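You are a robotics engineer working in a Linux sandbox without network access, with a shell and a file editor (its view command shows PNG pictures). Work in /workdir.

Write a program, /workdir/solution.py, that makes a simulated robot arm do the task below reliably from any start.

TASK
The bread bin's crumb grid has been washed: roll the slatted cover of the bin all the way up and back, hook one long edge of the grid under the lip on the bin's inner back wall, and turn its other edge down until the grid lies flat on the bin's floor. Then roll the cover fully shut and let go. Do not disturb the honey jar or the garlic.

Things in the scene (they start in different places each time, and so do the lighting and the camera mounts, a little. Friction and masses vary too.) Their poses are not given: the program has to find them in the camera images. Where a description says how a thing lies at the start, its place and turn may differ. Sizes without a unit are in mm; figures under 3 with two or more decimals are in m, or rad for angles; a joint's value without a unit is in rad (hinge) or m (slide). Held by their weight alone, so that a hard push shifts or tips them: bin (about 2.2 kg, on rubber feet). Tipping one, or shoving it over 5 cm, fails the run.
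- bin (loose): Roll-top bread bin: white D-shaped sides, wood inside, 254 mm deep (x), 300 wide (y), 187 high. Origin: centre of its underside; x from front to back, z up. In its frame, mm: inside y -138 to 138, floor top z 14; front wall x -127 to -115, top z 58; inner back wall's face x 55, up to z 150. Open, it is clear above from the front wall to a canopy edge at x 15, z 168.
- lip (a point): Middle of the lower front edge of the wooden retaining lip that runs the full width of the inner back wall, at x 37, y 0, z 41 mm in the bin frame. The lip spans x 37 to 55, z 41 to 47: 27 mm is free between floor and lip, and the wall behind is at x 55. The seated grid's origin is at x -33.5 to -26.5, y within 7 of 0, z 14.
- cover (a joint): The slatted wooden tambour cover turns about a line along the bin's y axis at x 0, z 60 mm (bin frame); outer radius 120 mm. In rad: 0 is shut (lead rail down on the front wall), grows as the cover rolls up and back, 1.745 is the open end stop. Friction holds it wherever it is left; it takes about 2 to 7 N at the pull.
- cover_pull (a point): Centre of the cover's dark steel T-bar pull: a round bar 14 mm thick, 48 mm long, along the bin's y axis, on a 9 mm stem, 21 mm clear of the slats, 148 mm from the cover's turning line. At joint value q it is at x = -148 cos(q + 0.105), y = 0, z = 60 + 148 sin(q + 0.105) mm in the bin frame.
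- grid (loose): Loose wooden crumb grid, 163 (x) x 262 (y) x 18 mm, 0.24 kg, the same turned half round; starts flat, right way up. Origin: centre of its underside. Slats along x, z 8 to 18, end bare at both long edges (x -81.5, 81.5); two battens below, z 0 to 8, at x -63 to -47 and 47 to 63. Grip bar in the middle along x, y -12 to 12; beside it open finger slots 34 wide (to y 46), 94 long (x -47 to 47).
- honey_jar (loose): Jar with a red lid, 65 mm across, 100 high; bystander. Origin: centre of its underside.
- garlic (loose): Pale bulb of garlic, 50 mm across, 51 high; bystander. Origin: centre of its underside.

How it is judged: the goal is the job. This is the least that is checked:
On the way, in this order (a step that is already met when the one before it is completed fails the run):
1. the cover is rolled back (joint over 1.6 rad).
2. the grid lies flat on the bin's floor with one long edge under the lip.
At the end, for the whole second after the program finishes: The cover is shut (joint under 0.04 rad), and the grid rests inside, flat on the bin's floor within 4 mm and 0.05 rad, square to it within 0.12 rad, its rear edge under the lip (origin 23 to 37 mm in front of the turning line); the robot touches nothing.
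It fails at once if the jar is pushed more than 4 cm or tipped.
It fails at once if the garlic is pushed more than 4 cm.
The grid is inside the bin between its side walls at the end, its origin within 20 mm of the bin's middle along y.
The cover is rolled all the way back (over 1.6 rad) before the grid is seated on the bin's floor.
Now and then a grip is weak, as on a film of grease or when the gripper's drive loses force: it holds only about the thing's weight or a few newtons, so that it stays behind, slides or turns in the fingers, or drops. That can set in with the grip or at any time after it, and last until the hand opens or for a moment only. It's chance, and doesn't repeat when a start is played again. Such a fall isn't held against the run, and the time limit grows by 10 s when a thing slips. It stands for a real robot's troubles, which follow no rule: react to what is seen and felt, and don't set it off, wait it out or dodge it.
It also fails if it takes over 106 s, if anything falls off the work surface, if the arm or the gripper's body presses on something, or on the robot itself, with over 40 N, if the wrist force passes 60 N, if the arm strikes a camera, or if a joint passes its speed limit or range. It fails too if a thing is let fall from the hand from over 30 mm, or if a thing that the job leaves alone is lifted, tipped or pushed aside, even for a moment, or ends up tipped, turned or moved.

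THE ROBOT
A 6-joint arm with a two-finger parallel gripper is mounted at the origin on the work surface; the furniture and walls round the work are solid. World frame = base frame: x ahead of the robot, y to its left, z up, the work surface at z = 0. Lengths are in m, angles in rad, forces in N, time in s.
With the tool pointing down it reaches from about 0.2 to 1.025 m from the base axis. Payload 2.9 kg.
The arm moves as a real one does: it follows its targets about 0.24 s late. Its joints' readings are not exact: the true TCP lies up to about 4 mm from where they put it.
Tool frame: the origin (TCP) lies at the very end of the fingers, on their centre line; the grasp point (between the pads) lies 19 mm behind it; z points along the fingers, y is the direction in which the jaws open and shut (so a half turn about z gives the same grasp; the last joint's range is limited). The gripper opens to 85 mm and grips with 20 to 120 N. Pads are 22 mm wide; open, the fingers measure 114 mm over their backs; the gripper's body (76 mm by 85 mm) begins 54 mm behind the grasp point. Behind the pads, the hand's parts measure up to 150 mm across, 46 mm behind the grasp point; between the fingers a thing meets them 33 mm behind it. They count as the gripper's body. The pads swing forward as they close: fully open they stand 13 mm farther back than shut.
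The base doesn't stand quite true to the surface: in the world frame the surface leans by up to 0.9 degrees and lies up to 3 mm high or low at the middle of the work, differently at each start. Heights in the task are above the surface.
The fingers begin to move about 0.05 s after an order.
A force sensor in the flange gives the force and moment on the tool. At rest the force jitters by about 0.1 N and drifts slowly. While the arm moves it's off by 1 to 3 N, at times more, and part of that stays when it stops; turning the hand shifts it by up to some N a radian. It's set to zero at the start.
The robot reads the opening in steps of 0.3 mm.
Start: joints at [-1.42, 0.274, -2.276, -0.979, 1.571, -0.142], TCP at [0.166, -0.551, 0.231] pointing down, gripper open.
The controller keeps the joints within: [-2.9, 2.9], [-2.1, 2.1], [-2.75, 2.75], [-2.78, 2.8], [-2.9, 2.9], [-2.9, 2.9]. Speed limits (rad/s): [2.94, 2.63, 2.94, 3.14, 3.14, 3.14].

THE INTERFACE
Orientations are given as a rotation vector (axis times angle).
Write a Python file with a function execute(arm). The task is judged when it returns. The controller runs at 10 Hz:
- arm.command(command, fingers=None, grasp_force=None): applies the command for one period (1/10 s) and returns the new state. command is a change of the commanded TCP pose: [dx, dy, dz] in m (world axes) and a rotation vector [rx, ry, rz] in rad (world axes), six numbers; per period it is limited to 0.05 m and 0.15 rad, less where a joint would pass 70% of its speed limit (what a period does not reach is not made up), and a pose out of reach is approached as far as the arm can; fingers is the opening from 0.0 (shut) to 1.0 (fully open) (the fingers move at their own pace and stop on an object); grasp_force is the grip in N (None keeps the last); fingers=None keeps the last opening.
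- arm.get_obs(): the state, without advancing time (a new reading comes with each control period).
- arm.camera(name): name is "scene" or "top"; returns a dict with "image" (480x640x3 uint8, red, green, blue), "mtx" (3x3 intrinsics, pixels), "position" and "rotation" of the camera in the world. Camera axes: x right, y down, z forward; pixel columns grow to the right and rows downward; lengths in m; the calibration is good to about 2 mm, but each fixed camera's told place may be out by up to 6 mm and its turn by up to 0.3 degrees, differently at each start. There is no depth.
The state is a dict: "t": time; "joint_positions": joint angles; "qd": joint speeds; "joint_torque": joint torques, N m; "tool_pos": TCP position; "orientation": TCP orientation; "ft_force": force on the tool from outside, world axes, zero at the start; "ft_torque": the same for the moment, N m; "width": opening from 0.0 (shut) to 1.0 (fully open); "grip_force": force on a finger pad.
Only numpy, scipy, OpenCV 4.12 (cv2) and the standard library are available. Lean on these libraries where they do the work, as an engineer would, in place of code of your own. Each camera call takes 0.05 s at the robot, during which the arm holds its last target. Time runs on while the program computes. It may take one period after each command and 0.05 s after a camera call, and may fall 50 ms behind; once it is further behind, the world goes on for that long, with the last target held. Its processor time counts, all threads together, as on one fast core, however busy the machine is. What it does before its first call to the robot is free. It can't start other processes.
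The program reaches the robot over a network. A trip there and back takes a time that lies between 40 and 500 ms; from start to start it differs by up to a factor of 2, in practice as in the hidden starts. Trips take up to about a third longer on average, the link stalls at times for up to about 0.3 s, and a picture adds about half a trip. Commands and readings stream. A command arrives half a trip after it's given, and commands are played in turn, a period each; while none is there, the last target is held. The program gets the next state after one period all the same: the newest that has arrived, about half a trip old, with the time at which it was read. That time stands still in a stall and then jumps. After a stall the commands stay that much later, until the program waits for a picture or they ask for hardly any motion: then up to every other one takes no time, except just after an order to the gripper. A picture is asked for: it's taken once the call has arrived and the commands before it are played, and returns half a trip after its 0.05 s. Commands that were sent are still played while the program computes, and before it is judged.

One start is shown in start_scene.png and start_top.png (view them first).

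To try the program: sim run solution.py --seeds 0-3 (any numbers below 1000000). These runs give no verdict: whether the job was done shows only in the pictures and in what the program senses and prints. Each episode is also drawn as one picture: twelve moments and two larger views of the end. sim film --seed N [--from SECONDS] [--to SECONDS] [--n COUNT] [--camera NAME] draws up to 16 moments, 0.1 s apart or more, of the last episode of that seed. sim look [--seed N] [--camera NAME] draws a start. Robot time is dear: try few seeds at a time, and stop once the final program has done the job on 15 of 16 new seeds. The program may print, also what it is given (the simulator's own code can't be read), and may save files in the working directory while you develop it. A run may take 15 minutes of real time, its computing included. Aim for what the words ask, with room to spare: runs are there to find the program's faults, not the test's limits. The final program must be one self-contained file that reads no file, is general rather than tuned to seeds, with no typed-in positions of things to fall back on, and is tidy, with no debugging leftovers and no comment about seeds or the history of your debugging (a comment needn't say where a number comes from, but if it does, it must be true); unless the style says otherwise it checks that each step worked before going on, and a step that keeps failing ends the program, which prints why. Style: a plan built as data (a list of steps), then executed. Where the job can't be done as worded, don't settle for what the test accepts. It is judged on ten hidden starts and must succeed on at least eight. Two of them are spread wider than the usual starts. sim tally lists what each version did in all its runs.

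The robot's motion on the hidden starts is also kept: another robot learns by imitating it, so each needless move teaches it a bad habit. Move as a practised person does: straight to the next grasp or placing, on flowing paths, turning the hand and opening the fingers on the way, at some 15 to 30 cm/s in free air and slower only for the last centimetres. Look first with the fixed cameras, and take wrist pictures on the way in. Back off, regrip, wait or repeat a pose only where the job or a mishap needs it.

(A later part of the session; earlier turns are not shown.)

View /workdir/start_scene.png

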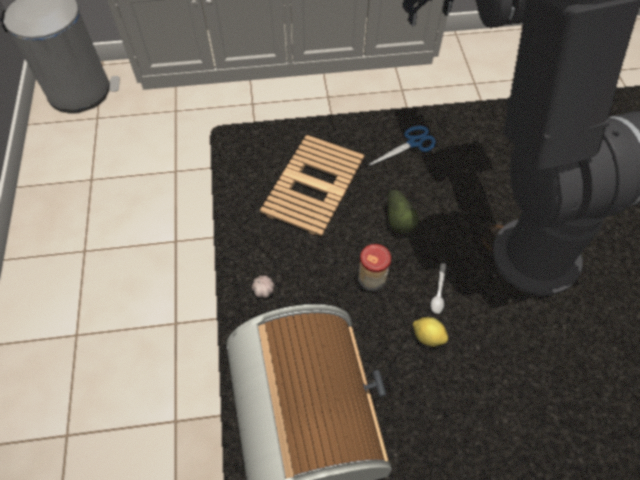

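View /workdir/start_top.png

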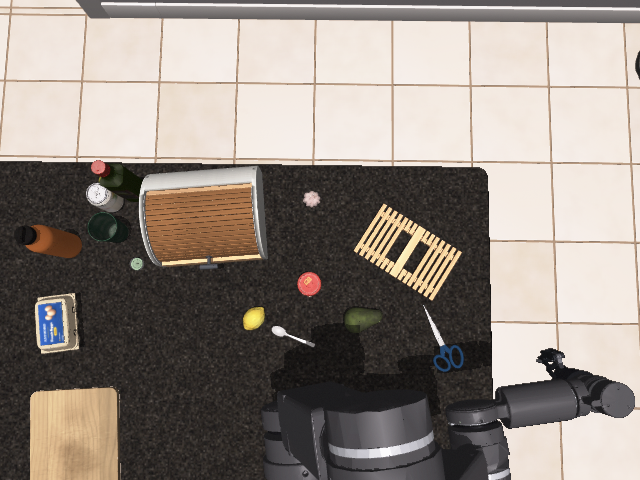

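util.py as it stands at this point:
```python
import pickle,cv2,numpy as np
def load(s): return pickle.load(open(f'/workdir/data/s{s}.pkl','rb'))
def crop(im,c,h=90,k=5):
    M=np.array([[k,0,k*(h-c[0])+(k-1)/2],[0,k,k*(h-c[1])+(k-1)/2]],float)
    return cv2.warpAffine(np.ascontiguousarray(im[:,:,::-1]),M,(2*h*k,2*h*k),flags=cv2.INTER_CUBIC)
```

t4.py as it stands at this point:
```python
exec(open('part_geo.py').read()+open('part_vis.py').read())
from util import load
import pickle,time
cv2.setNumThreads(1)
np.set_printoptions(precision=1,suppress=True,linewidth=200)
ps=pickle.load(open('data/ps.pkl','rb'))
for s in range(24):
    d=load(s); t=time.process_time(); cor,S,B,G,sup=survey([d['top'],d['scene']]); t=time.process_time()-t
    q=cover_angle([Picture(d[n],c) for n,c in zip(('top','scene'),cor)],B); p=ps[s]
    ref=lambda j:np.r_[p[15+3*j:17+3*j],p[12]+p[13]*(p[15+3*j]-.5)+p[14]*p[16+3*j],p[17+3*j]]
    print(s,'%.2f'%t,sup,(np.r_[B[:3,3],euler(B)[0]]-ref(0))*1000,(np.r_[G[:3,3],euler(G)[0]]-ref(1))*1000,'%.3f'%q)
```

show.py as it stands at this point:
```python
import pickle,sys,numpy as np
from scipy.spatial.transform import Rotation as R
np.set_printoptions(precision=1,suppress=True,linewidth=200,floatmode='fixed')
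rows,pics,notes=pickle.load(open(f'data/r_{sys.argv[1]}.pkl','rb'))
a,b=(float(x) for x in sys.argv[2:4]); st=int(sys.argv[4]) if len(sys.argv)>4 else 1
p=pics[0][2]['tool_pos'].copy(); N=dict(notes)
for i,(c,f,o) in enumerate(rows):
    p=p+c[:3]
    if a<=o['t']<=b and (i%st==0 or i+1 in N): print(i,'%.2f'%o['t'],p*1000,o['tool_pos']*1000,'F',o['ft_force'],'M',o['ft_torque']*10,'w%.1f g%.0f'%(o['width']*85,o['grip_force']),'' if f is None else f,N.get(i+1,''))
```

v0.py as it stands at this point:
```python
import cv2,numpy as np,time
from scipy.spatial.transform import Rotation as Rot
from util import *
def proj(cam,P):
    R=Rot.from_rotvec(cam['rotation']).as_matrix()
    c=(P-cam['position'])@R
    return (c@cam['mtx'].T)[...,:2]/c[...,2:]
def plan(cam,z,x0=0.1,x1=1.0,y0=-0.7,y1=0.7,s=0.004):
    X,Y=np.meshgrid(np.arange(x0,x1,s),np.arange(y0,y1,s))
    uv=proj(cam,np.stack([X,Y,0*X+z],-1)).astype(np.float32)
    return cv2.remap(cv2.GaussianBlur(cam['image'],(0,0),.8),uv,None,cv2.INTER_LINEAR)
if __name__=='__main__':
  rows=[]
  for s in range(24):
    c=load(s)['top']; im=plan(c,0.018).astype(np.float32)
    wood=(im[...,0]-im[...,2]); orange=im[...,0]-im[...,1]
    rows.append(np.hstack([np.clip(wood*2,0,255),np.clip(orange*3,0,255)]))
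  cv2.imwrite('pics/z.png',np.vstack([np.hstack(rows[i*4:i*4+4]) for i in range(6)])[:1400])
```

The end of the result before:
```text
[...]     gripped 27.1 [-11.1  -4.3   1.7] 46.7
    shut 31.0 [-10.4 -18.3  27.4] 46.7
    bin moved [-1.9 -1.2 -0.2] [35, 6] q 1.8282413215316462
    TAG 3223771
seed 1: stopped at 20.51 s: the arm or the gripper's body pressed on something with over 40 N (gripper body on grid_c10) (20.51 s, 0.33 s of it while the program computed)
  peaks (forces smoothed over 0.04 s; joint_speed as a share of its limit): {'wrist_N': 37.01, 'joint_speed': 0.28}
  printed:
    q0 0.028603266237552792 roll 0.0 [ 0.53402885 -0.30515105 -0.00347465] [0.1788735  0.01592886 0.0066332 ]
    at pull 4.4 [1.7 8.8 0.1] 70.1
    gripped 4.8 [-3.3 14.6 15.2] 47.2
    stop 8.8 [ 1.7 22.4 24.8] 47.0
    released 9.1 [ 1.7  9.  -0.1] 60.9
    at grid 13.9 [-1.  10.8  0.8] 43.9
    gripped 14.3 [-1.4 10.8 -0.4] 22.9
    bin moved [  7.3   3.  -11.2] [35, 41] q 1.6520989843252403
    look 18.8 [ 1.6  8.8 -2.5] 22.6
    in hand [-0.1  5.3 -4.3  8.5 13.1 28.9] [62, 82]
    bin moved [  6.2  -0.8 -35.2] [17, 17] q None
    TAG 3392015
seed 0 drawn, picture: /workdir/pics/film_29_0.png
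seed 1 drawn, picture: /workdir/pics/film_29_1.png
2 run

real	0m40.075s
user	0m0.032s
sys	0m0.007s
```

View /workdir/pics/film_29_0.png

```bash
cd /workdir; cat > sheet.py <<'E'
exec(open('part_geo.py').read()+open('part_vis.py').read())
import pickle,sys
from util import crop
rows,pics,notes=pickle.load(open(f'data/r_{sys.argv[1]}.pkl','rb'))
cor,S,B,G,sup=survey([pics[0][1],pics[1][1]])
ims=[]
for n,c,o,i in pics[2:]:
    p=Picture(c); h,k=(100,3) if n=='top' else (100,3)
    im=crop(c['image'],p.project(np.array([-.03,0,.11]),B),h,k); cv2.putText(im,'%.1f'%o['t'],(5,20),0,.7,(0,0,255),2); ims.append(im)
cv2.imwrite('pics/z.png',np.vstack([np.hstack(ims[0::2]),np.hstack(ims[1::2])]))
E
python3 sheet.py 3392015; cp pics/z.png pics/z2.png; python3 sheet.py 3223771; python3 show.py 3392015 4 9.2;python3 show.py 3223771 5.7 10;  python3 show.py 3223771 19 31.5
```

View /workdir/pics/z.png

View /workdir/pics/z2.png

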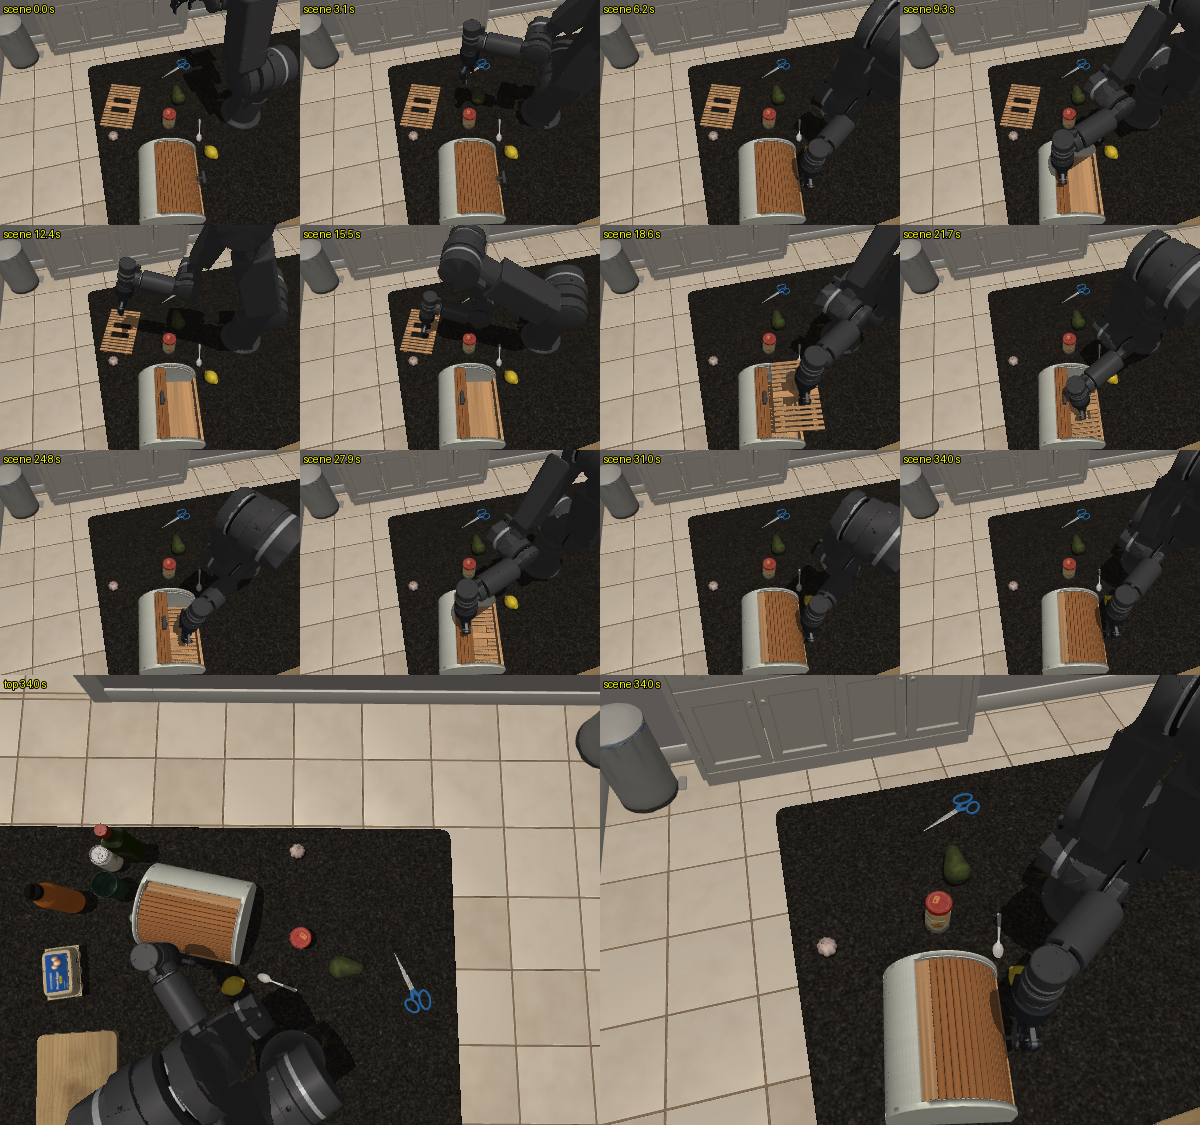

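```text
32 4.07 [ 390.8 -331.5   65.6] [ 393.1 -333.0   85.0] F [2.1 9.4 0.3] M [ 0.5 -0.2  1.5] w70.1 g0  
33 4.17 [ 390.8 -331.5   65.6] [ 392.4 -332.6   77.7] F [1.6 8.9 0.1] M [ 0.5 -0.2  1.5] w70.1 g0  
34 4.27 [ 390.8 -331.5   65.6] [ 391.2 -331.6   71.0] F [ 2.1  8.7 -0.1] M [ 0.5 -0.3  1.4] w70.1 g0  
35 4.37 [ 390.8 -331.5   65.6] [ 390.6 -331.0   67.5] F [1.7 8.8 0.1] M [ 0.5 -0.2  1.5] w70.1 g0  at pull
36 4.47 [ 390.8 -331.5   65.6] [ 390.5 -331.0   66.8] F [ 1.6  8.9 -0.3] M [ 0.4 -0.2  1.6] w70.1 g0 0.0 
37 4.57 [ 390.8 -331.5   65.6] [ 390.6 -331.2   66.8] F [ 1.7  8.8 -0.2] M [ 0.5 -0.2  1.6] w69.6 g0  
38 4.67 [ 390.8 -331.5   65.6] [ 390.6 -331.5   66.8] F [ 2.7 -6.8  1.3] M [-27.5  -1.6   1.6] w56.0 g7  
39 4.77 [ 390.8 -331.5   65.6] [ 390.4 -331.7   66.8] F [-3.3 14.6 15.2] M [10.2  9.4 -1.0] w47.2 g23  gripped
40 4.87 [ 391.4 -331.4   68.3] [ 390.4 -331.7   66.8] F [-3.0 14.4 15.5] M [10.4  9.3 -0.9] w47.2 g23  
41 4.97 [ 393.1 -331.2   76.4] [ 390.4 -331.7   66.8] F [-3.3 14.4 15.4] M [10.5  9.4 -1.1] w47.2 g23  
42 5.07 [ 395.5 -330.8   85.8] [ 390.4 -331.7   66.8] F [-3.2 14.3 15.6] M [10.5  9.4 -1.0] w47.2 g23  
43 5.17 [ 398.6 -330.3   95.1] [ 390.3 -331.6   66.8] F [ 2.3  5.1 18.9] M [-8.5 -1.2 -0.9] w47.2 g23  
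44 5.27 [ 402.2 -329.7  104.1] [ 389.5 -329.6   67.9] F [ 4.2  3.9 -6.1] M [-16.4  -6.4  -2.9] w47.2 g22  
45 5.37 [ 406.5 -329.0  112.8] [ 390.3 -328.4   74.1] F [-3.2  4.9 -5.4] M [-10.6   8.9  -3.2] w47.2 g22  
46 5.47 [ 411.2 -328.2  121.2] [ 392.5 -328.0   82.8] F [-7.0  6.9 -5.0] M [-2.3 16.5  0.3] w47.2 g22  
47 5.57 [ 416.5 -327.3  129.3] [ 395.9 -327.6   91.9] F [-4.7  8.7 -4.0] M [-0.1 14.9  0.3] w47.2 g22  
48 5.67 [ 422.4 -326.3  137.1] [ 399.8 -327.2  100.7] F [-6.2  8.0 -3.9] M [ 0.0 15.8  0.7] w47.2 g22  
49 5.77 [ 428.7 -325.2  144.4] [ 404.2 -326.7  109.3] F [-6.3  8.3 -3.4] M [-0.4 15.5  0.8] w47.2 g22  
50 5.87 [ 435.4 -324.0  151.3] [ 409.2 -326.0  117.5] F [-5.5  8.6 -2.7] M [-0.3 15.4  0.5] w47.2 g22  
51 5.97 [ 442.6 -322.7  157.7] [ 414.7 -325.3  125.5] F [-8.4  8.2 -1.6] M [-0.4 18.6  0.4] w47.2 g22  
52 6.07 [ 450.2 -321.4  163.6] [ 420.7 -324.4  133.0] F [-8.1  7.5  0.6] M [-0.7 20.4  0.6] w47.2 g22  
53 6.17 [ 458.2 -320.0  169.0] [ 427.1 -323.5  140.2] F [-7.5  7.8  0.3] M [-0.8 18.5  0.9] w47.2 g22  
54 6.27 [ 466.5 -318.5  173.9] [ 434.1 -322.5  146.9] F [-8.2  8.5  2.0] M [-0.7 19.7  0.5] w47.2 g22  
55 6.37 [ 475.1 -317.0  178.2] [ 441.4 -321.5  153.2] F [-9.8  8.2  3.0] M [-0.8 22.6  0.5] w47.2 g22  
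56 6.47 [ 483.9 -315.4  181.9] [ 449.2 -320.4  159.0] F [-10.5   8.2   5.5] M [-0.7 24.9  0.7] w47.2 g22  
57 6.57 [ 493.0 -313.8  185.0] [ 457.3 -319.2  164.4] F [-12.2   9.1   9.0] M [-0.2 27.9  0.6] w47.2 g22  
58 6.67 [ 502.2 -312.2  187.5] [ 465.8 -318.0  169.3] F [-14.1   9.1  14.3] M [ 1.0 30.7  0.5] w47.2 g22  
59 6.77 [ 511.6 -310.5  189.4] [ 474.6 -316.8  173.7] F [-17.0  10.7  19.9] M [ 5.0 37.1  0.5] w47.2 g22  
60 6.87 [ 521.1 -308.8  190.6] [ 483.7 -315.4  177.5] F [-16.0  16.5  25.3] M [14.3 37.0  1.0] w47.2 g22  
61 6.97 [ 530.7 -307.1  191.2] [ 493.1 -313.8  181.1] F [-13.2  18.4  22.1] M [17.3 30.5  0.0] w47.2 g20  
62 7.07 [ 540.3 -305.3  191.2] [ 502.5 -312.1  184.8] F [-4.1 11.7  2.8] M [ 6.5 12.6 -0.1] w47.0 g20  
63 7.17 [ 549.8 -303.6  190.5] [ 511.7 -310.2  188.3] F [  1.1   7.1 -13.0] M [-3.3  0.4  1.7] w47.0 g23  
64 7.27 [ 559.3 -301.9  189.2] [ 522.1 -308.8  190.7] F [-5.0 17.0  3.5] M [17.2 14.0  1.1] w47.0 g24  
65 7.37 [ 565.7 -300.7  188.0] [ 533.3 -307.2  192.2] F [-6.5 20.6 12.4] M [23.4 17.0  0.2] w47.0 g25  
66 7.47 [ 567.6 -300.4  187.6] [ 543.5 -305.5  192.7] F [-5.0 21.4 17.5] M [24.0 15.6 -0.5] w47.0 g24  
67 7.57 [ 569.0 -300.1  187.2] [ 553.2 -303.8  192.5] F [-4.4 23.2 20.6] M [26.7 13.9 -0.5] w47.0 g24  
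68 7.67 [ 570.4 -299.9  186.9] [ 561.2 -302.5  191.9] F [-2.2 23.7 24.6] M [29.6 11.6 -0.5] w47.0 g24  
69 7.77 [ 571.8 -299.6  186.5] [ 566.3 -301.6  191.3] F [-0.6 23.0 24.1] M [26.9  8.7 -0.5] w47.0 g24  
70 7.87 [ 573.2 -299.3  186.2] [ 569.0 -301.1  190.8] F [-0.7 21.8 24.0] M [23.9  7.9 -0.2] w47.0 g24  
71 7.97 [ 574.6 -299.1  185.8] [ 570.9 -300.7  190.5] F [ 0.3 20.6 22.3] M [21.5  6.9 -0.2] w47.0 g24  
72 8.07 [ 576.0 -298.8  185.4] [ 572.6 -300.5  190.2] F [-0.2 22.4 24.0] M [24.8  7.0 -0.1] w47.0 g24  
73 8.17 [ 577.4 -298.6  185.0] [ 574.1 -300.2  189.9] F [ 0.6 21.4 23.8] M [22.7  6.0 -0.0] w47.0 g24  
74 8.27 [ 578.7 -298.3  184.6] [ 575.6 -300.0  189.6] F [ 0.3 22.4 24.3] M [25.6  6.2 -0.1] w47.0 g24  
75 8.37 [ 579.4 -298.2  184.4] [ 577.0 -299.7  189.3] F [ 0.6 21.5 24.8] M [23.8  5.1 -0.2] w47.0 g24  
76 8.47 [ 579.4 -298.2  184.4] [ 578.5 -299.5  189.0] F [ 1.0 22.6 24.8] M [25.6  5.3 -0.3] w47.0 g24  
77 8.57 [ 579.4 -298.2  184.4] [ 579.8 -299.2  188.6] F [ 0.9 22.0 23.4] M [24.5  4.6 -0.1] w47.0 g24  
78 8.67 [ 579.4 -298.2  184.4] [ 580.8 -299.1  188.4] F [ 1.2 22.9 24.8] M [26.0  4.3 -0.4] w47.0 g24  
79 8.77 [ 579.4 -298.2  184.4] [ 581.4 -299.0  188.3] F [ 1.7 22.4 24.8] M [25.5  4.1 -0.4] w47.0 g24  stop
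80 8.87 [ 579.4 -298.2  184.4] [ 581.6 -298.9  188.3] F [ 1.4 22.3 24.8] M [25.2  4.2 -0.3] w47.0 g24 0.7294117647058823 
81 8.97 [ 579.4 -298.2  184.4] [ 581.5 -298.9  188.2] F [ 4.0 17.0  6.0] M [15.1 -2.9  0.4] w47.5 g9  
82 9.07 [ 579.4 -298.2  184.4] [ 580.8 -298.5  186.8] F [ 1.7  9.0 -0.1] M [ 0.7 -0.2  1.5] w60.9 g0  released
83 9.17 [ 579.4 -298.2  187.4] [ 580.4 -298.3  185.8] F [1.7 8.3 0.2] M [ 0.5 -0.3  1.5] w61.9 g0  
49 5.70 [331.5 315.4 119.6] [332.1 314.8 123.4] F [-9.8 -3.6 -0.1] M [-1.2  3.3  0.7] w70.1 g0  
50 5.81 [331.5 315.4 119.6] [331.9 315.0 121.8] F [-9.5 -3.2 -0.1] M [-1.1  3.2  0.7] w70.1 g0  at pull
51 5.90 [331.5 315.4 119.6] [331.9 315.1 121.5] F [-9.5 -3.5  0.2] M [-1.3  3.2  0.8] w70.1 g0 0.0 
52 6.01 [331.5 315.4 119.6] [331.8 315.1 121.1] F [-9.6 -3.2 -0.0] M [-1.1  3.1  0.8] w67.5 g0  
53 6.11 [331.5 315.4 119.6] [331.7 315.1 120.7] F [-9.5 -3.3  0.1] M [-1.2  3.1  0.7] w53.4 g0  
54 6.20 [331.5 315.4 119.6] [331.5 315.0 120.4] F [-12.2  -4.2   4.6] M [-3.1  7.9 -1.2] w47.2 g26  gripped
55 6.31 [332.9 315.1 122.2] [331.4 315.0 120.2] F [-11.6  -4.7   3.8] M [-4.0  6.4 -1.2] w47.2 g26  
56 6.41 [337.1 314.2 129.4] [331.4 315.0 120.1] F [-11.9  -3.6   4.3] M [-1.8  7.4 -1.2] w47.2 g26  
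57 6.50 [342.4 313.0 137.6] [331.4 315.0 120.1] F [-11.8  -3.5   4.4] M [-1.8  7.3 -1.2] w47.2 g26  
58 6.61 [348.3 311.7 145.5] [329.8 314.2 119.0] F [ 0.2  2.7 -0.9] M [ 15.4 -17.0   2.4] w47.0 g25  
59 6.71 [354.6 310.4 152.9] [329.1 312.8 120.8] F [-3.6  0.9 -7.8] M [ 15.1 -10.1   4.1] w47.0 g25  
60 6.80 [361.5 308.9 159.8] [332.5 312.2 126.9] F [-16.5  -5.6  -3.0] M [ 2.8 15.3  2.5] w47.0 g25  
61 6.91 [368.8 307.4 166.3] [337.7 311.1 135.0] F [-21.0  -6.0  -0.1] M [-5.7 24.7  0.8] w47.0 g25  
62 7.00 [376.4 305.8 172.2] [343.1 310.1 141.9] F [-22.2  -5.8   1.0] M [-5.4 28.1  1.5] w47.0 g25  
63 7.11 [384.5 304.1 177.6] [350.3 309.0 149.7] F [-24.0  -5.2   4.1] M [-4.7 30.6  1.2] w47.2 g26  
64 7.21 [392.9 302.4 182.5] [357.3 307.9 156.3] F [-25.2  -6.4   6.4] M [-6.6 33.8  0.2] w47.2 g26  
65 7.31 [401.6 300.6 186.8] [364.8 306.6 162.5] F [-27.2  -6.6   9.6] M [-6.7 37.6  1.6] w47.2 g26  
66 7.40 [410.5 298.8 190.5] [372.1 305.4 167.8] F [-28.3  -7.8  14.2] M [-8.7 38.9  1.2] w47.2 g27  
67 7.50 [419.7 296.9 193.5] [380.4 303.9 173.1] F [-31.0 -12.1  19.8] M [-16.1  44.8   1.7] w47.2 g27  
68 7.60 [429.1 295.0 196.0] [389.0 302.2 177.9] F [-35.0 -15.1  25.6] M [-23.6  52.0   1.9] w47.2 g28  
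69 7.71 [438.6 293.1 197.7] [398.9 300.4 182.4] F [-35.4 -19.3  31.5] M [-31.7  53.3   1.5] w47.2 g29  
70 7.81 [448.2 291.2 198.9] [408.3 298.6 186.0] F [-31.2 -23.6  31.0] M [-38.5  46.5   2.0] w47.2 g29  
71 7.90 [457.8 289.3 199.4] [417.1 296.9 188.7] F [-34.2 -26.9  39.1] M [-46.9  52.7   1.2] w47.2 g30  
72 8.00 [467.5 287.3 199.2] [426.7 295.0 191.6] F [-22.0 -19.0  11.9] M [-27.4  27.8   3.1] w47.2 g28  
73 8.10 [477.1 285.4 198.4] [435.9 293.2 194.5] F [-11.6  -5.6 -12.7] M [-5.5  8.5  0.9] w47.0 g26  
74 8.20 [486.3 283.6 197.0] [446.0 291.6 197.1] F [-14.0  -6.5 -11.2] M [-7.3 11.4  0.5] w47.0 g26  
75 8.30 [491.0 282.7 196.0] [457.7 289.6 198.3] F [-13.6  -6.8 -11.2] M [-6.7 12.5  0.7] w47.0 g26  
76 8.41 [492.5 282.4 195.7] [469.5 287.5 198.2] F [-14.7  -8.7  -1.3] M [-10.1  14.7   1.5] w47.2 g27  
77 8.50 [493.9 282.1 195.3] [478.1 285.9 197.8] F [-14.9 -11.7   2.4] M [-16.1  16.0   1.5] w47.2 g27  
78 8.60 [495.3 281.8 195.0] [484.9 284.5 197.2] F [-14.5 -13.0   4.3] M [-17.1  15.2   2.1] w47.2 g27  
79 8.71 [496.7 281.6 194.6] [489.1 283.7 196.6] F [-14.0 -12.3   5.3] M [-15.4  13.9   1.8] w47.2 g27  
80 8.80 [498.1 281.3 194.2] [491.2 283.2 196.2] F [-13.8 -11.4   5.3] M [-14.9  14.0   1.5] w47.2 g27  
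81 8.91 [499.5 281.0 193.9] [493.0 282.9 195.9] F [-14.1 -12.1   5.8] M [-15.9  14.0   1.2] w47.2 g27  
82 9.01 [500.9 280.7 193.5] [494.6 282.6 195.6] F [-14.2 -12.6   6.7] M [-16.7  14.1   1.5] w47.2 g27  
83 9.11 [502.3 280.4 193.1] [496.2 282.3 195.3] F [-14.3 -13.2   6.7] M [-17.6  13.8   1.4] w47.2 g27  
84 9.20 [503.0 280.3 192.9] [497.5 282.0 195.0] F [-13.9 -13.5   7.0] M [-17.7  13.5   1.8] w47.2 g27  
85 9.30 [503.0 280.3 192.9] [499.0 281.7 194.6] F [-13.9 -13.8   7.7] M [-19.3  13.9   1.3] w47.2 g27  
86 9.41 [503.0 280.3 192.9] [500.5 281.4 194.3] F [-13.8 -13.8   8.3] M [-19.7  13.5   1.7] w47.2 g27  
87 9.51 [503.0 280.3 192.9] [501.4 281.3 194.1] F [-13.4 -14.0   7.7] M [-19.4  13.0   1.9] w47.2 g27  
88 9.60 [503.0 280.3 192.9] [501.8 281.2 194.0] F [-13.3 -14.1   7.6] M [-19.8  13.1   1.6] w47.2 g27  stop
89 9.70 [503.0 280.3 192.9] [502.0 281.1 193.9] F [-13.6 -13.9   7.7] M [-19.4  13.1   1.5] w47.2 g27 0.7294117647058823 
90 9.80 [503.0 280.3 192.9] [502.0 281.2 193.8] F [-10.4  -3.5  -0.9] M [-1.3  3.6  0.7] w48.5 g0  released
91 9.91 [503.0 280.3 195.8] [501.9 281.2 193.6] F [-9.8 -3.7  0.2] M [-1.3  3.2  0.7] w61.6 g0  
92 10.00 [503.0 280.3 204.3] [502.1 281.2 193.5] F [-9.8 -3.7  0.1] M [-1.3  3.3  0.7] w61.9 g0  
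174 19.24 [361.0 309.2 226.4] [360.6 308.8 228.9] F [-9.6 -3.4 -3.0] M [-1.2  3.6  0.7] w22.9 g40  
175 19.33 [362.2 309.0 220.5] [360.6 308.9 228.9] F [-9.7 -3.5 -3.3] M [-1.1  3.6  0.7] w22.9 g40  
176 19.44 [364.1 308.6 211.1] [360.5 309.0 228.6] F [-9.5 -3.5 -2.9] M [-1.4  3.6  0.6] w22.9 g40  
177 19.53 [366.1 308.2 201.1] [360.0 309.9 227.0] F [-9.6 -3.6 -2.4] M [-1.2  3.5  0.8] w22.9 g40  
178 19.63 [368.3 307.8 190.7] [360.0 310.7 222.8] F [-10.2  -2.5  -2.0] M [-0.9  3.6  0.7] w22.9 g40  
179 19.73 [371.0 307.3 178.9] [361.9 310.2 215.6] F [-10.3  -3.2  -1.7] M [-0.9  3.4  0.8] w22.9 g40  
180 19.83 [374.1 306.7 165.8] [364.6 309.1 206.4] F [-10.3  -3.6  -2.6] M [-1.1  2.7  0.8] w22.9 g40  
181 19.94 [377.7 306.1 151.9] [367.8 308.2 195.7] F [-10.1  -3.7  -1.7] M [-1.1  2.2  1.0] w22.9 g40  
182 20.04 [381.4 305.5 137.7] [370.9 307.5 185.0] F [-10.3  -3.6  -1.2] M [-1.1  2.0  1.0] w22.9 g40  
183 20.14 [385.2 304.9 123.5] [372.8 306.3 171.8] F [-9.9 -4.5 -1.8] M [-1.3  1.9  1.0] w22.9 g40  
184 20.23 [388.9 304.3 109.3] [375.4 305.6 159.3] F [-10.3  -3.8  -1.4] M [-1.3  1.4  1.0] w22.9 g40  
185 20.34 [392.3 303.8  96.0] [379.1 304.9 144.2] F [-9.6 -3.9 -1.1] M [-1.3  1.2  1.1] w22.9 g40  
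186 20.43 [394.1 303.5  87.8] [382.2 304.3 131.0] F [-9.7 -3.3 -0.8] M [-1.3  1.0  1.0] w22.9 g40  
187 20.54 [395.0 303.4  82.9] [385.9 303.6 115.6] F [-9.7 -3.4 -0.5] M [-1.3  0.8  1.0] w22.9 g40  
188 20.63 [395.8 303.3  78.1] [388.7 303.0 103.3] F [-9.4 -4.1 -1.7] M [-1.3  0.7  1.1] w22.9 g40  
189 20.73 [396.3 303.3  73.2] [390.7 302.3  92.3] F [-10.2  -3.3  -1.7] M [-1.1  0.7  1.1] w22.9 g40  
190 20.84 [396.8 303.2  68.4] [392.9 302.4  85.1] F [-9.8 -3.8 -0.9] M [-1.5  0.8  1.1] w22.9 g40  
191 20.93 [397.8 303.1  64.0] [394.9 303.0  81.3] F [-10.1  -3.8  -1.4] M [-1.3  0.9  1.1] w22.9 g40  
192 21.04 [399.7 302.7  60.9] [396.9 303.9  77.2] F [-10.1  -3.7  -0.8] M [-1.3  0.9  1.0] w22.9 g40  
193 21.13 [401.9 302.3  59.2] [398.4 304.6  73.2] F [-9.7 -3.2 -0.8] M [-1.5  1.1  1.1] w22.9 g40  
194 21.24 [404.2 301.8  58.1] [400.5 304.7  68.5] F [-9.4 -3.6 -0.7] M [-1.4  1.1  1.1] w22.9 g40  
195 21.34 [406.6 301.4  57.1] [401.8 303.8  64.5] F [-9.7 -3.4 -0.8] M [-1.1  1.3  1.0] w22.9 g40  
196 21.43 [409.0 300.9  56.0] [402.2 302.7  61.5] F [-9.9 -3.2 -1.3] M [-1.2  1.3  1.0] w22.9 g40  
197 21.54 [411.4 300.4  54.9] [403.8 301.8  59.6] F [-10.2  -3.3  -1.2] M [-1.2  1.5  1.1] w22.9 g40  
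198 21.64 [413.8 299.9  53.9] [406.2 301.3  58.5] F [-9.8 -3.0 -1.7] M [-1.2  1.4  1.0] w22.9 g40  
199 21.74 [416.2 299.5  52.8] [408.5 300.8  57.4] F [-9.9 -3.2 -1.5] M [-1.1  1.6  1.0] w22.9 g40  
200 21.84 [418.1 299.1  51.6] [410.7 300.3  56.2] F [-9.5 -3.1 -1.2] M [-1.1  1.8  1.0] w22.9 g40  
201 21.94 [418.1 299.1  49.6] [413.0 299.8  55.0] F [-9.8 -3.1 -1.1] M [-1.2  2.1  1.0] w22.9 g40  
202 22.03 [418.1 299.2  47.5] [415.1 299.3  54.0] F [-12.3  -2.8  -0.4] M [-0.9  3.2  1.0] w22.9 g40  
203 22.14 [418.0 299.2  45.4] [417.9 298.6  53.1] F [-11.3  -2.2  -1.6] M [-0.3  3.3  1.0] w22.9 g40  
204 22.23 [418.0 299.2  43.3] [419.6 297.8  51.9] F [-10.1  -3.5  -1.6] M [-1.1  2.3  1.0] w22.9 g40  
205 22.33 [417.9 299.3  41.2] [419.9 297.4  49.7] F [-9.6 -2.9 -1.8] M [-0.7  3.1  1.4] w22.9 g40  
206 22.43 [417.8 299.3  39.1] [419.7 297.3  47.4] F [-9.9 -2.8 -2.0] M [-0.7  3.4  1.2] w22.9 g40  
207 22.53 [417.8 299.3  37.0] [419.6 297.3  45.1] F [-10.0  -3.2  -2.4] M [-0.7  3.8  1.2] w22.9 g40  
208 22.64 [417.7 299.4  34.9] [419.5 297.4  42.8] F [-10.5  -3.6  -2.8] M [-0.9  4.2  1.2] w22.9 g40  
209 22.73 [417.6 299.4  32.8] [419.4 297.4  40.9] F [-10.2  -3.3  -2.7] M [-1.0  4.4  1.0] w22.9 g40  
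210 22.83 [417.6 299.5  30.7] [419.4 297.4  38.8] F [-9.5 -2.8 -3.1] M [-0.7  4.5  1.0] w22.9 g40  
211 22.94 [417.5 299.5  28.6] [419.3 297.5  36.5] F [-9.9 -3.1 -3.0] M [-0.8  4.5  0.6] w22.9 g40  
212 23.04 [417.5 299.5  27.7] [419.3 297.5  34.4] F [-9.7 -3.9 -3.3] M [-0.9  4.6  0.5] w22.9 g40  
213 23.13 [417.5 299.5  27.7] [419.2 297.5  32.5] F [-9.3 -3.4 -3.5] M [-0.8  4.8  0.5] w22.9 g40  
214 23.23 [417.5 299.5  27.7] [418.7 297.5  30.0] F [-9.9 -3.1 -3.6] M [-0.6  5.2  0.4] w22.9 g40  
215 23.34 [417.5 299.5  27.7] [417.9 297.3  27.7] F [-9.2 -3.4 -3.8] M [-1.4  4.6  0.6] w22.9 g40  
216 23.43 [417.5 299.5  27.7] [417.7 297.7  27.3] F [-9.5 -3.5 -3.8] M [-1.3  5.3  0.3] w22.9 g40  
217 23.53 [417.5 299.5  27.7] [418.0 298.5  28.2] F [-9.4 -3.1 -4.3] M [-0.6  5.3  0.4] w22.9 g40  
218 23.64 [417.5 299.5  27.7] [418.2 299.0  29.0] F [-9.5 -3.8 -4.3] M [-0.8  5.4  0.4] w22.9 g40  
219 23.74 [417.5 299.5  27.7] [418.2 299.3  29.2] F [-9.3 -3.8 -4.0] M [-0.7  5.3  0.5] w22.9 g40  
220 23.84 [417.5 299.5  27.7] [417.9 299.2  28.7] F [-9.3 -3.8 -4.2] M [-0.7  5.4  0.4] w22.9 g40  flat
221 23.93 [417.5 299.5  27.7] [417.6 299.1  28.2] F [-9.3 -3.7 -4.6] M [-0.7  5.5  0.4] w22.9 g40 0.5176470588235293 
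222 24.03 [417.5 299.5  27.7] [417.5 299.1  28.1] F [-9.8 -4.0 -3.1] M [-1.0  5.1  0.2] w24.1 g1  released
223 24.14 [417.5 299.5  30.5] [417.5 299.1  28.1] F [-9.5 -3.8 -1.5] M [-1.1  4.1  0.4] w39.8 g0  
224 24.24 [417.5 299.5  38.8] [417.5 299.1  28.1] F [-9.3 -3.9 -1.6] M [-1.0  4.1  0.4] w43.9 g0  
225 24.34 [417.5 299.5  52.6] [417.5 299.1  28.1] F [-9.2 -3.9 -1.5] M [-1.0  4.1  0.5] w43.9 g0  
226 24.44 [417.5 299.5  72.0] [416.5 298.6  28.3] F [-9.8 -3.9 -1.4] M [-1.0  4.2  0.4] w43.9 g0  
227 24.53 [417.5 299.5  96.8] [415.0 297.7  31.5] F [-9.8 -4.0 -2.1] M [-0.9  4.4  0.3] w43.9 g0  
228 24.64 [417.5 299.5 123.7] [415.5 298.0  44.3] F [-9.7 -3.0 -1.8] M [-0.9  4.3  0.5] w43.9 g0  
229 24.73 [417.5 299.5 150.6] [415.9 298.2  59.4] F [-10.6  -3.9  -2.0] M [-1.0  4.2  0.5] w43.9 g0  
230 24.84 [418.0 299.4 177.4] [416.2 298.4  81.9] F [-8.5 -3.5 -2.4] M [-1.0  4.2  0.4] w43.9 g0  
231 24.93 [422.8 298.3 200.0] [416.7 298.7 104.6] F [-9.6 -2.9 -2.1] M [-0.9  4.2  0.5] w43.9 g0  
232 25.04 [432.3 296.3 214.7] [416.7 298.7 132.9] F [-9.3 -3.8 -2.2] M [-0.9  4.0  0.4] w43.9 g0 0.823529411764706 
233 25.14 [446.4 293.2 222.7] [414.4 297.4 157.3] F [-10.3  -4.5  -1.0] M [-1.1  4.5  0.4] w46.5 g0  
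234 25.24 [463.2 289.5 224.2] [417.2 297.1 180.7] F [-9.4 -5.1 -0.5] M [-1.0  4.5  0.4] w60.6 g0  
235 25.34 [479.8 285.9 223.9] [425.1 296.7 199.8] F [-11.1  -3.6  -0.7] M [-0.8  4.4  0.5] w69.8 g0  
236 25.44 [492.4 283.2 222.7] [436.6 294.6 211.8] F [-10.3  -3.2  -1.0] M [-1.0  4.2  0.5] w70.1 g0  
237 25.54 [499.3 281.7 218.2] [450.7 291.5 217.4] F [-9.5 -3.7 -0.9] M [-1.0  3.9  0.6] w70.1 g0  
238 25.63 [501.9 281.1 211.3] [464.6 288.5 219.8] F [-9.9 -3.9 -1.1] M [-1.1  3.6  0.6] w70.1 g0  
239 25.73 [502.1 281.1 203.6] [479.0 285.8 223.7] F [-10.3  -2.9   0.7] M [-1.0  3.1  0.7] w70.1 g0  
240 25.84 [502.1 281.1 196.3] [490.1 284.0 222.8] F [-9.4 -3.6  0.6] M [-1.1  3.2  0.7] w70.1 g0  
241 25.94 [502.1 281.1 193.6] [495.9 282.4 215.8] F [-8.8 -3.7  0.7] M [-1.1  2.8  0.6] w70.1 g0  
242 26.03 [502.1 281.1 193.6] [497.2 280.8 206.2] F [-9.9 -3.9 -0.3] M [-1.2  3.5  0.8] w70.1 g0  
243 26.14 [502.1 281.1 193.6] [499.9 280.8 199.3] F [-9.1 -3.8 -0.7] M [-1.4  3.1  0.8] w70.1 g0  
244 26.24 [502.1 281.1 193.6] [501.4 280.9 195.7] F [-10.1  -3.6  -0.1] M [-1.2  3.2  0.8] w70.1 g0  
245 26.83 [502.1 281.1 193.6] [502.4 280.8 194.2] F [-10.0  -3.7   0.0] M [-1.3  3.3  0.8] w70.1 g0 0.0 
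246 26.92 [502.1 281.1 193.6] [502.1 280.7 193.8] F [-9.7 -3.7 -0.1] M [-1.2  3.2  0.7] w69.6 g0  
247 26.92 [502.1 281.1 193.6] [502.1 280.7 193.8] F [-9.7 -3.7 -0.1] M [-1.2  3.2  0.7] w69.6 g0  
248 27.12 [502.1 281.1 193.6] [502.3 280.8 194.0] F [-11.1  -4.3   1.7] M [-2.1  5.9  0.7] w46.7 g20  gripped
249 27.23 [499.3 281.6 194.2] [502.3 280.8 194.0] F [-11.1  -4.1   1.7] M [-1.9  5.6  0.7] w46.7 g20  
250 27.33 [491.1 283.3 196.1] [502.3 280.8 194.0] F [-11.0  -4.1   1.8] M [-1.9  5.5  0.9] w46.7 g20  
251 27.43 [481.6 285.3 197.8] [502.3 280.8 194.0] F [-10.9  -4.1   1.9] M [-1.9  5.6  0.8] w46.7 g20  
252 27.53 [471.9 287.2 198.9] [502.2 280.8 194.0] F [-10.2  -3.9   2.5] M [-1.5  4.7  0.7] w46.7 g20  
253 27.63 [462.2 289.2 199.3] [501.9 280.7 193.9] F [-0.7  2.6 11.3] M [ 10.1 -11.5  -0.4] w46.7 g21  
254 27.73 [452.5 291.2 199.0] [500.4 280.9 193.8] F [ 4.3  7.1 29.0] M [ 18.6 -18.2  -1.3] w46.7 g22  
255 27.83 [442.9 293.1 198.1] [494.1 282.1 194.9] F [ 3.2  9.1 27.7] M [ 20.9 -17.0  -1.9] w46.7 g22  
256 27.93 [433.3 295.1 196.5] [484.8 283.9 196.0] F [ 0.7  9.8 21.9] M [ 25.6 -14.8  -2.5] w46.7 g22  
257 28.03 [423.8 297.0 194.3] [474.7 285.9 196.5] F [ 0.5 11.9 17.2] M [ 29.0 -13.8  -3.0] w46.7 g21  
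258 28.12 [414.6 298.9 191.4] [465.4 287.7 196.4] F [-0.2 13.7 11.2] M [ 30.5 -13.6  -2.6] w46.7 g21  
259 28.23 [405.5 300.8 187.9] [454.4 289.7 195.4] F [-1.3 12.0  5.8] M [ 27.4 -13.1  -2.0] w46.7 g21  
260 28.32 [396.7 302.6 183.8] [445.2 291.2 194.1] F [-1.3  7.9  2.0] M [ 19.3 -12.9  -0.6] w46.7 g21  
261 28.43 [388.1 304.4 179.1] [434.4 293.0 191.8] F [-1.5  4.1 -2.8] M [ 13.0 -14.4  -0.1] w46.7 g22  
262 28.53 [379.9 306.1 173.8] [424.7 294.6 189.2] F [-1.2  0.2 -4.6] M [  5.9 -14.5  -0.1] w46.7 g22  
263 28.62 [372.1 307.8 167.9] [416.1 296.1 186.8] F [-0.7 -4.9 -7.0] M [ -3.9 -14.8   0.8] w46.7 g23  
264 28.73 [364.7 309.4 161.6] [406.7 298.1 185.1] F [-0.5 -5.5 -8.7] M [ -6.3 -16.1   0.9] w46.7 g23  
265 28.82 [357.7 310.8 154.7] [399.4 300.2 183.9] F [-2.0 -7.2 -5.3] M [ -8.4 -13.3   1.2] w46.7 g23  
266 28.93 [351.2 312.3 147.4] [391.2 302.1 180.1] F [ -4.6 -10.5   1.1] M [-14.9  -6.7   1.6] w46.7 g24  
267 29.02 [345.1 313.6 139.7] [383.0 304.0 174.9] F [-11.7 -13.2  11.7] M [-20.9   7.4   2.0] w46.7 g24  
268 29.13 [339.6 314.8 131.5] [374.4 305.8 168.6] F [-14.8 -14.6  14.1] M [-21.9  13.7   1.9] w46.7 g24  
269 29.23 [334.7 315.9 123.0] [366.8 307.4 162.1] F [-15.6 -15.3  11.7] M [-21.2  13.8   2.1] w46.7 g23  
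270 29.32 [330.3 316.9 114.2] [360.3 308.8 155.8] F [-15.6 -14.9  12.2] M [-21.4  14.5   2.2] w46.7 g23  
271 29.43 [326.5 317.7 105.1] [353.6 310.2 148.4] F [-16.7 -14.2  11.2] M [-20.8  15.6   2.1] w46.7 g22  
272 29.53 [323.3 318.5  95.7] [347.0 311.6 139.9] F [-16.8 -12.6   8.3] M [-20.0  14.8   2.2] w46.7 g22  
273 29.62 [320.7 319.1  86.2] [341.9 312.7 132.4] F [-15.5 -13.3   6.5] M [-20.3  12.8   2.1] w46.7 g21  
274 29.73 [319.3 319.5  79.5] [336.9 313.8 123.9] F [-15.2 -13.5   6.5] M [-20.4  12.3   2.1] w46.7 g21  
275 29.83 [318.9 319.6  77.4] [332.1 314.9 114.4] F [-14.3 -13.5   5.7] M [-20.6  11.3   2.1] w46.7 g20  
276 29.93 [318.6 319.7  76.0] [328.4 315.7 105.2] F [-13.7 -13.7   5.0] M [-20.9  10.1   2.1] w46.7 g20  
277 30.02 [318.4 319.7  74.5] [325.4 316.3  96.7] F [-12.1 -12.9   4.1] M [-18.7   6.4   2.0] w46.7 g20  
278 30.13 [318.2 319.8  73.1] [322.7 316.8  87.2] F [-7.8 -8.5  3.1] M [-10.6  -2.2   1.3] w46.7 g20  
279 30.15 [317.9 319.8  71.6] [322.4 316.9  86.0] F [-7.3 -8.0  2.7] M [-9.3 -3.0  0.8] w46.7 g20  
280 30.15 [317.7 319.9  70.1] [322.4 316.9  86.0] F [-7.3 -8.0  2.7] M [-9.3 -3.0  0.8] w46.7 g20  
281 30.43 [317.5 320.0  68.6] [320.4 317.5  76.5] F [ -4.6 -13.2   2.1] M [-18.7  -6.7   1.9] w46.7 g21  
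282 30.52 [317.3 320.0  67.2] [320.3 317.5  75.2] F [ -5.9 -12.4   2.6] M [-17.9  -4.3   2.1] w46.7 g21  
283 30.63 [317.2 320.0  66.4] [320.0 317.6  73.6] F [ -7.0 -12.9   2.4] M [-18.7  -3.1   1.6] w46.7 g21  
284 30.73 [317.2 320.0  66.4] [319.8 317.7  72.1] F [ -5.3 -11.9   2.7] M [-17.7  -6.2   1.9] w46.7 g21  
285 30.83 [317.2 320.0  66.4] [319.5 317.7  70.7] F [ -4.2 -11.0   2.7] M [-16.0  -7.3   0.9] w46.7 g21  
286 30.93 [317.2 320.0  66.4] [319.3 317.7  69.4] F [ -1.5 -10.3   2.7] M [-14.2 -13.0   0.8] w46.7 g21  
287 31.02 [317.2 320.0  66.4] [319.4 317.9  68.7] F [-10.4 -18.3  27.4] M [-29.7   7.0   2.4] w46.7 g22  shut
288 31.12 [317.2 320.0  66.4] [319.5 318.0  68.4] F [-15.9 -21.3  38.7] M [-35.5  17.9   2.8] w46.7 g23 0.7294117647058823 
289 31.23 [317.2 320.0  66.4] [319.5 318.1  68.4] F [-16.6 -23.5  40.3] M [-40.7  19.9   2.6] w46.7 g23  
290 31.32 [317.2 320.0  66.4] [319.2 318.1  67.9] F [-9.8 -3.5  0.2] M [-1.3  3.3  0.8] w56.2 g0  
291 31.43 [317.2 320.0  69.0] [318.7 318.3  67.5] F [-9.6 -3.8  0.2] M [-1.3  3.2  0.8] w61.9 g0
```

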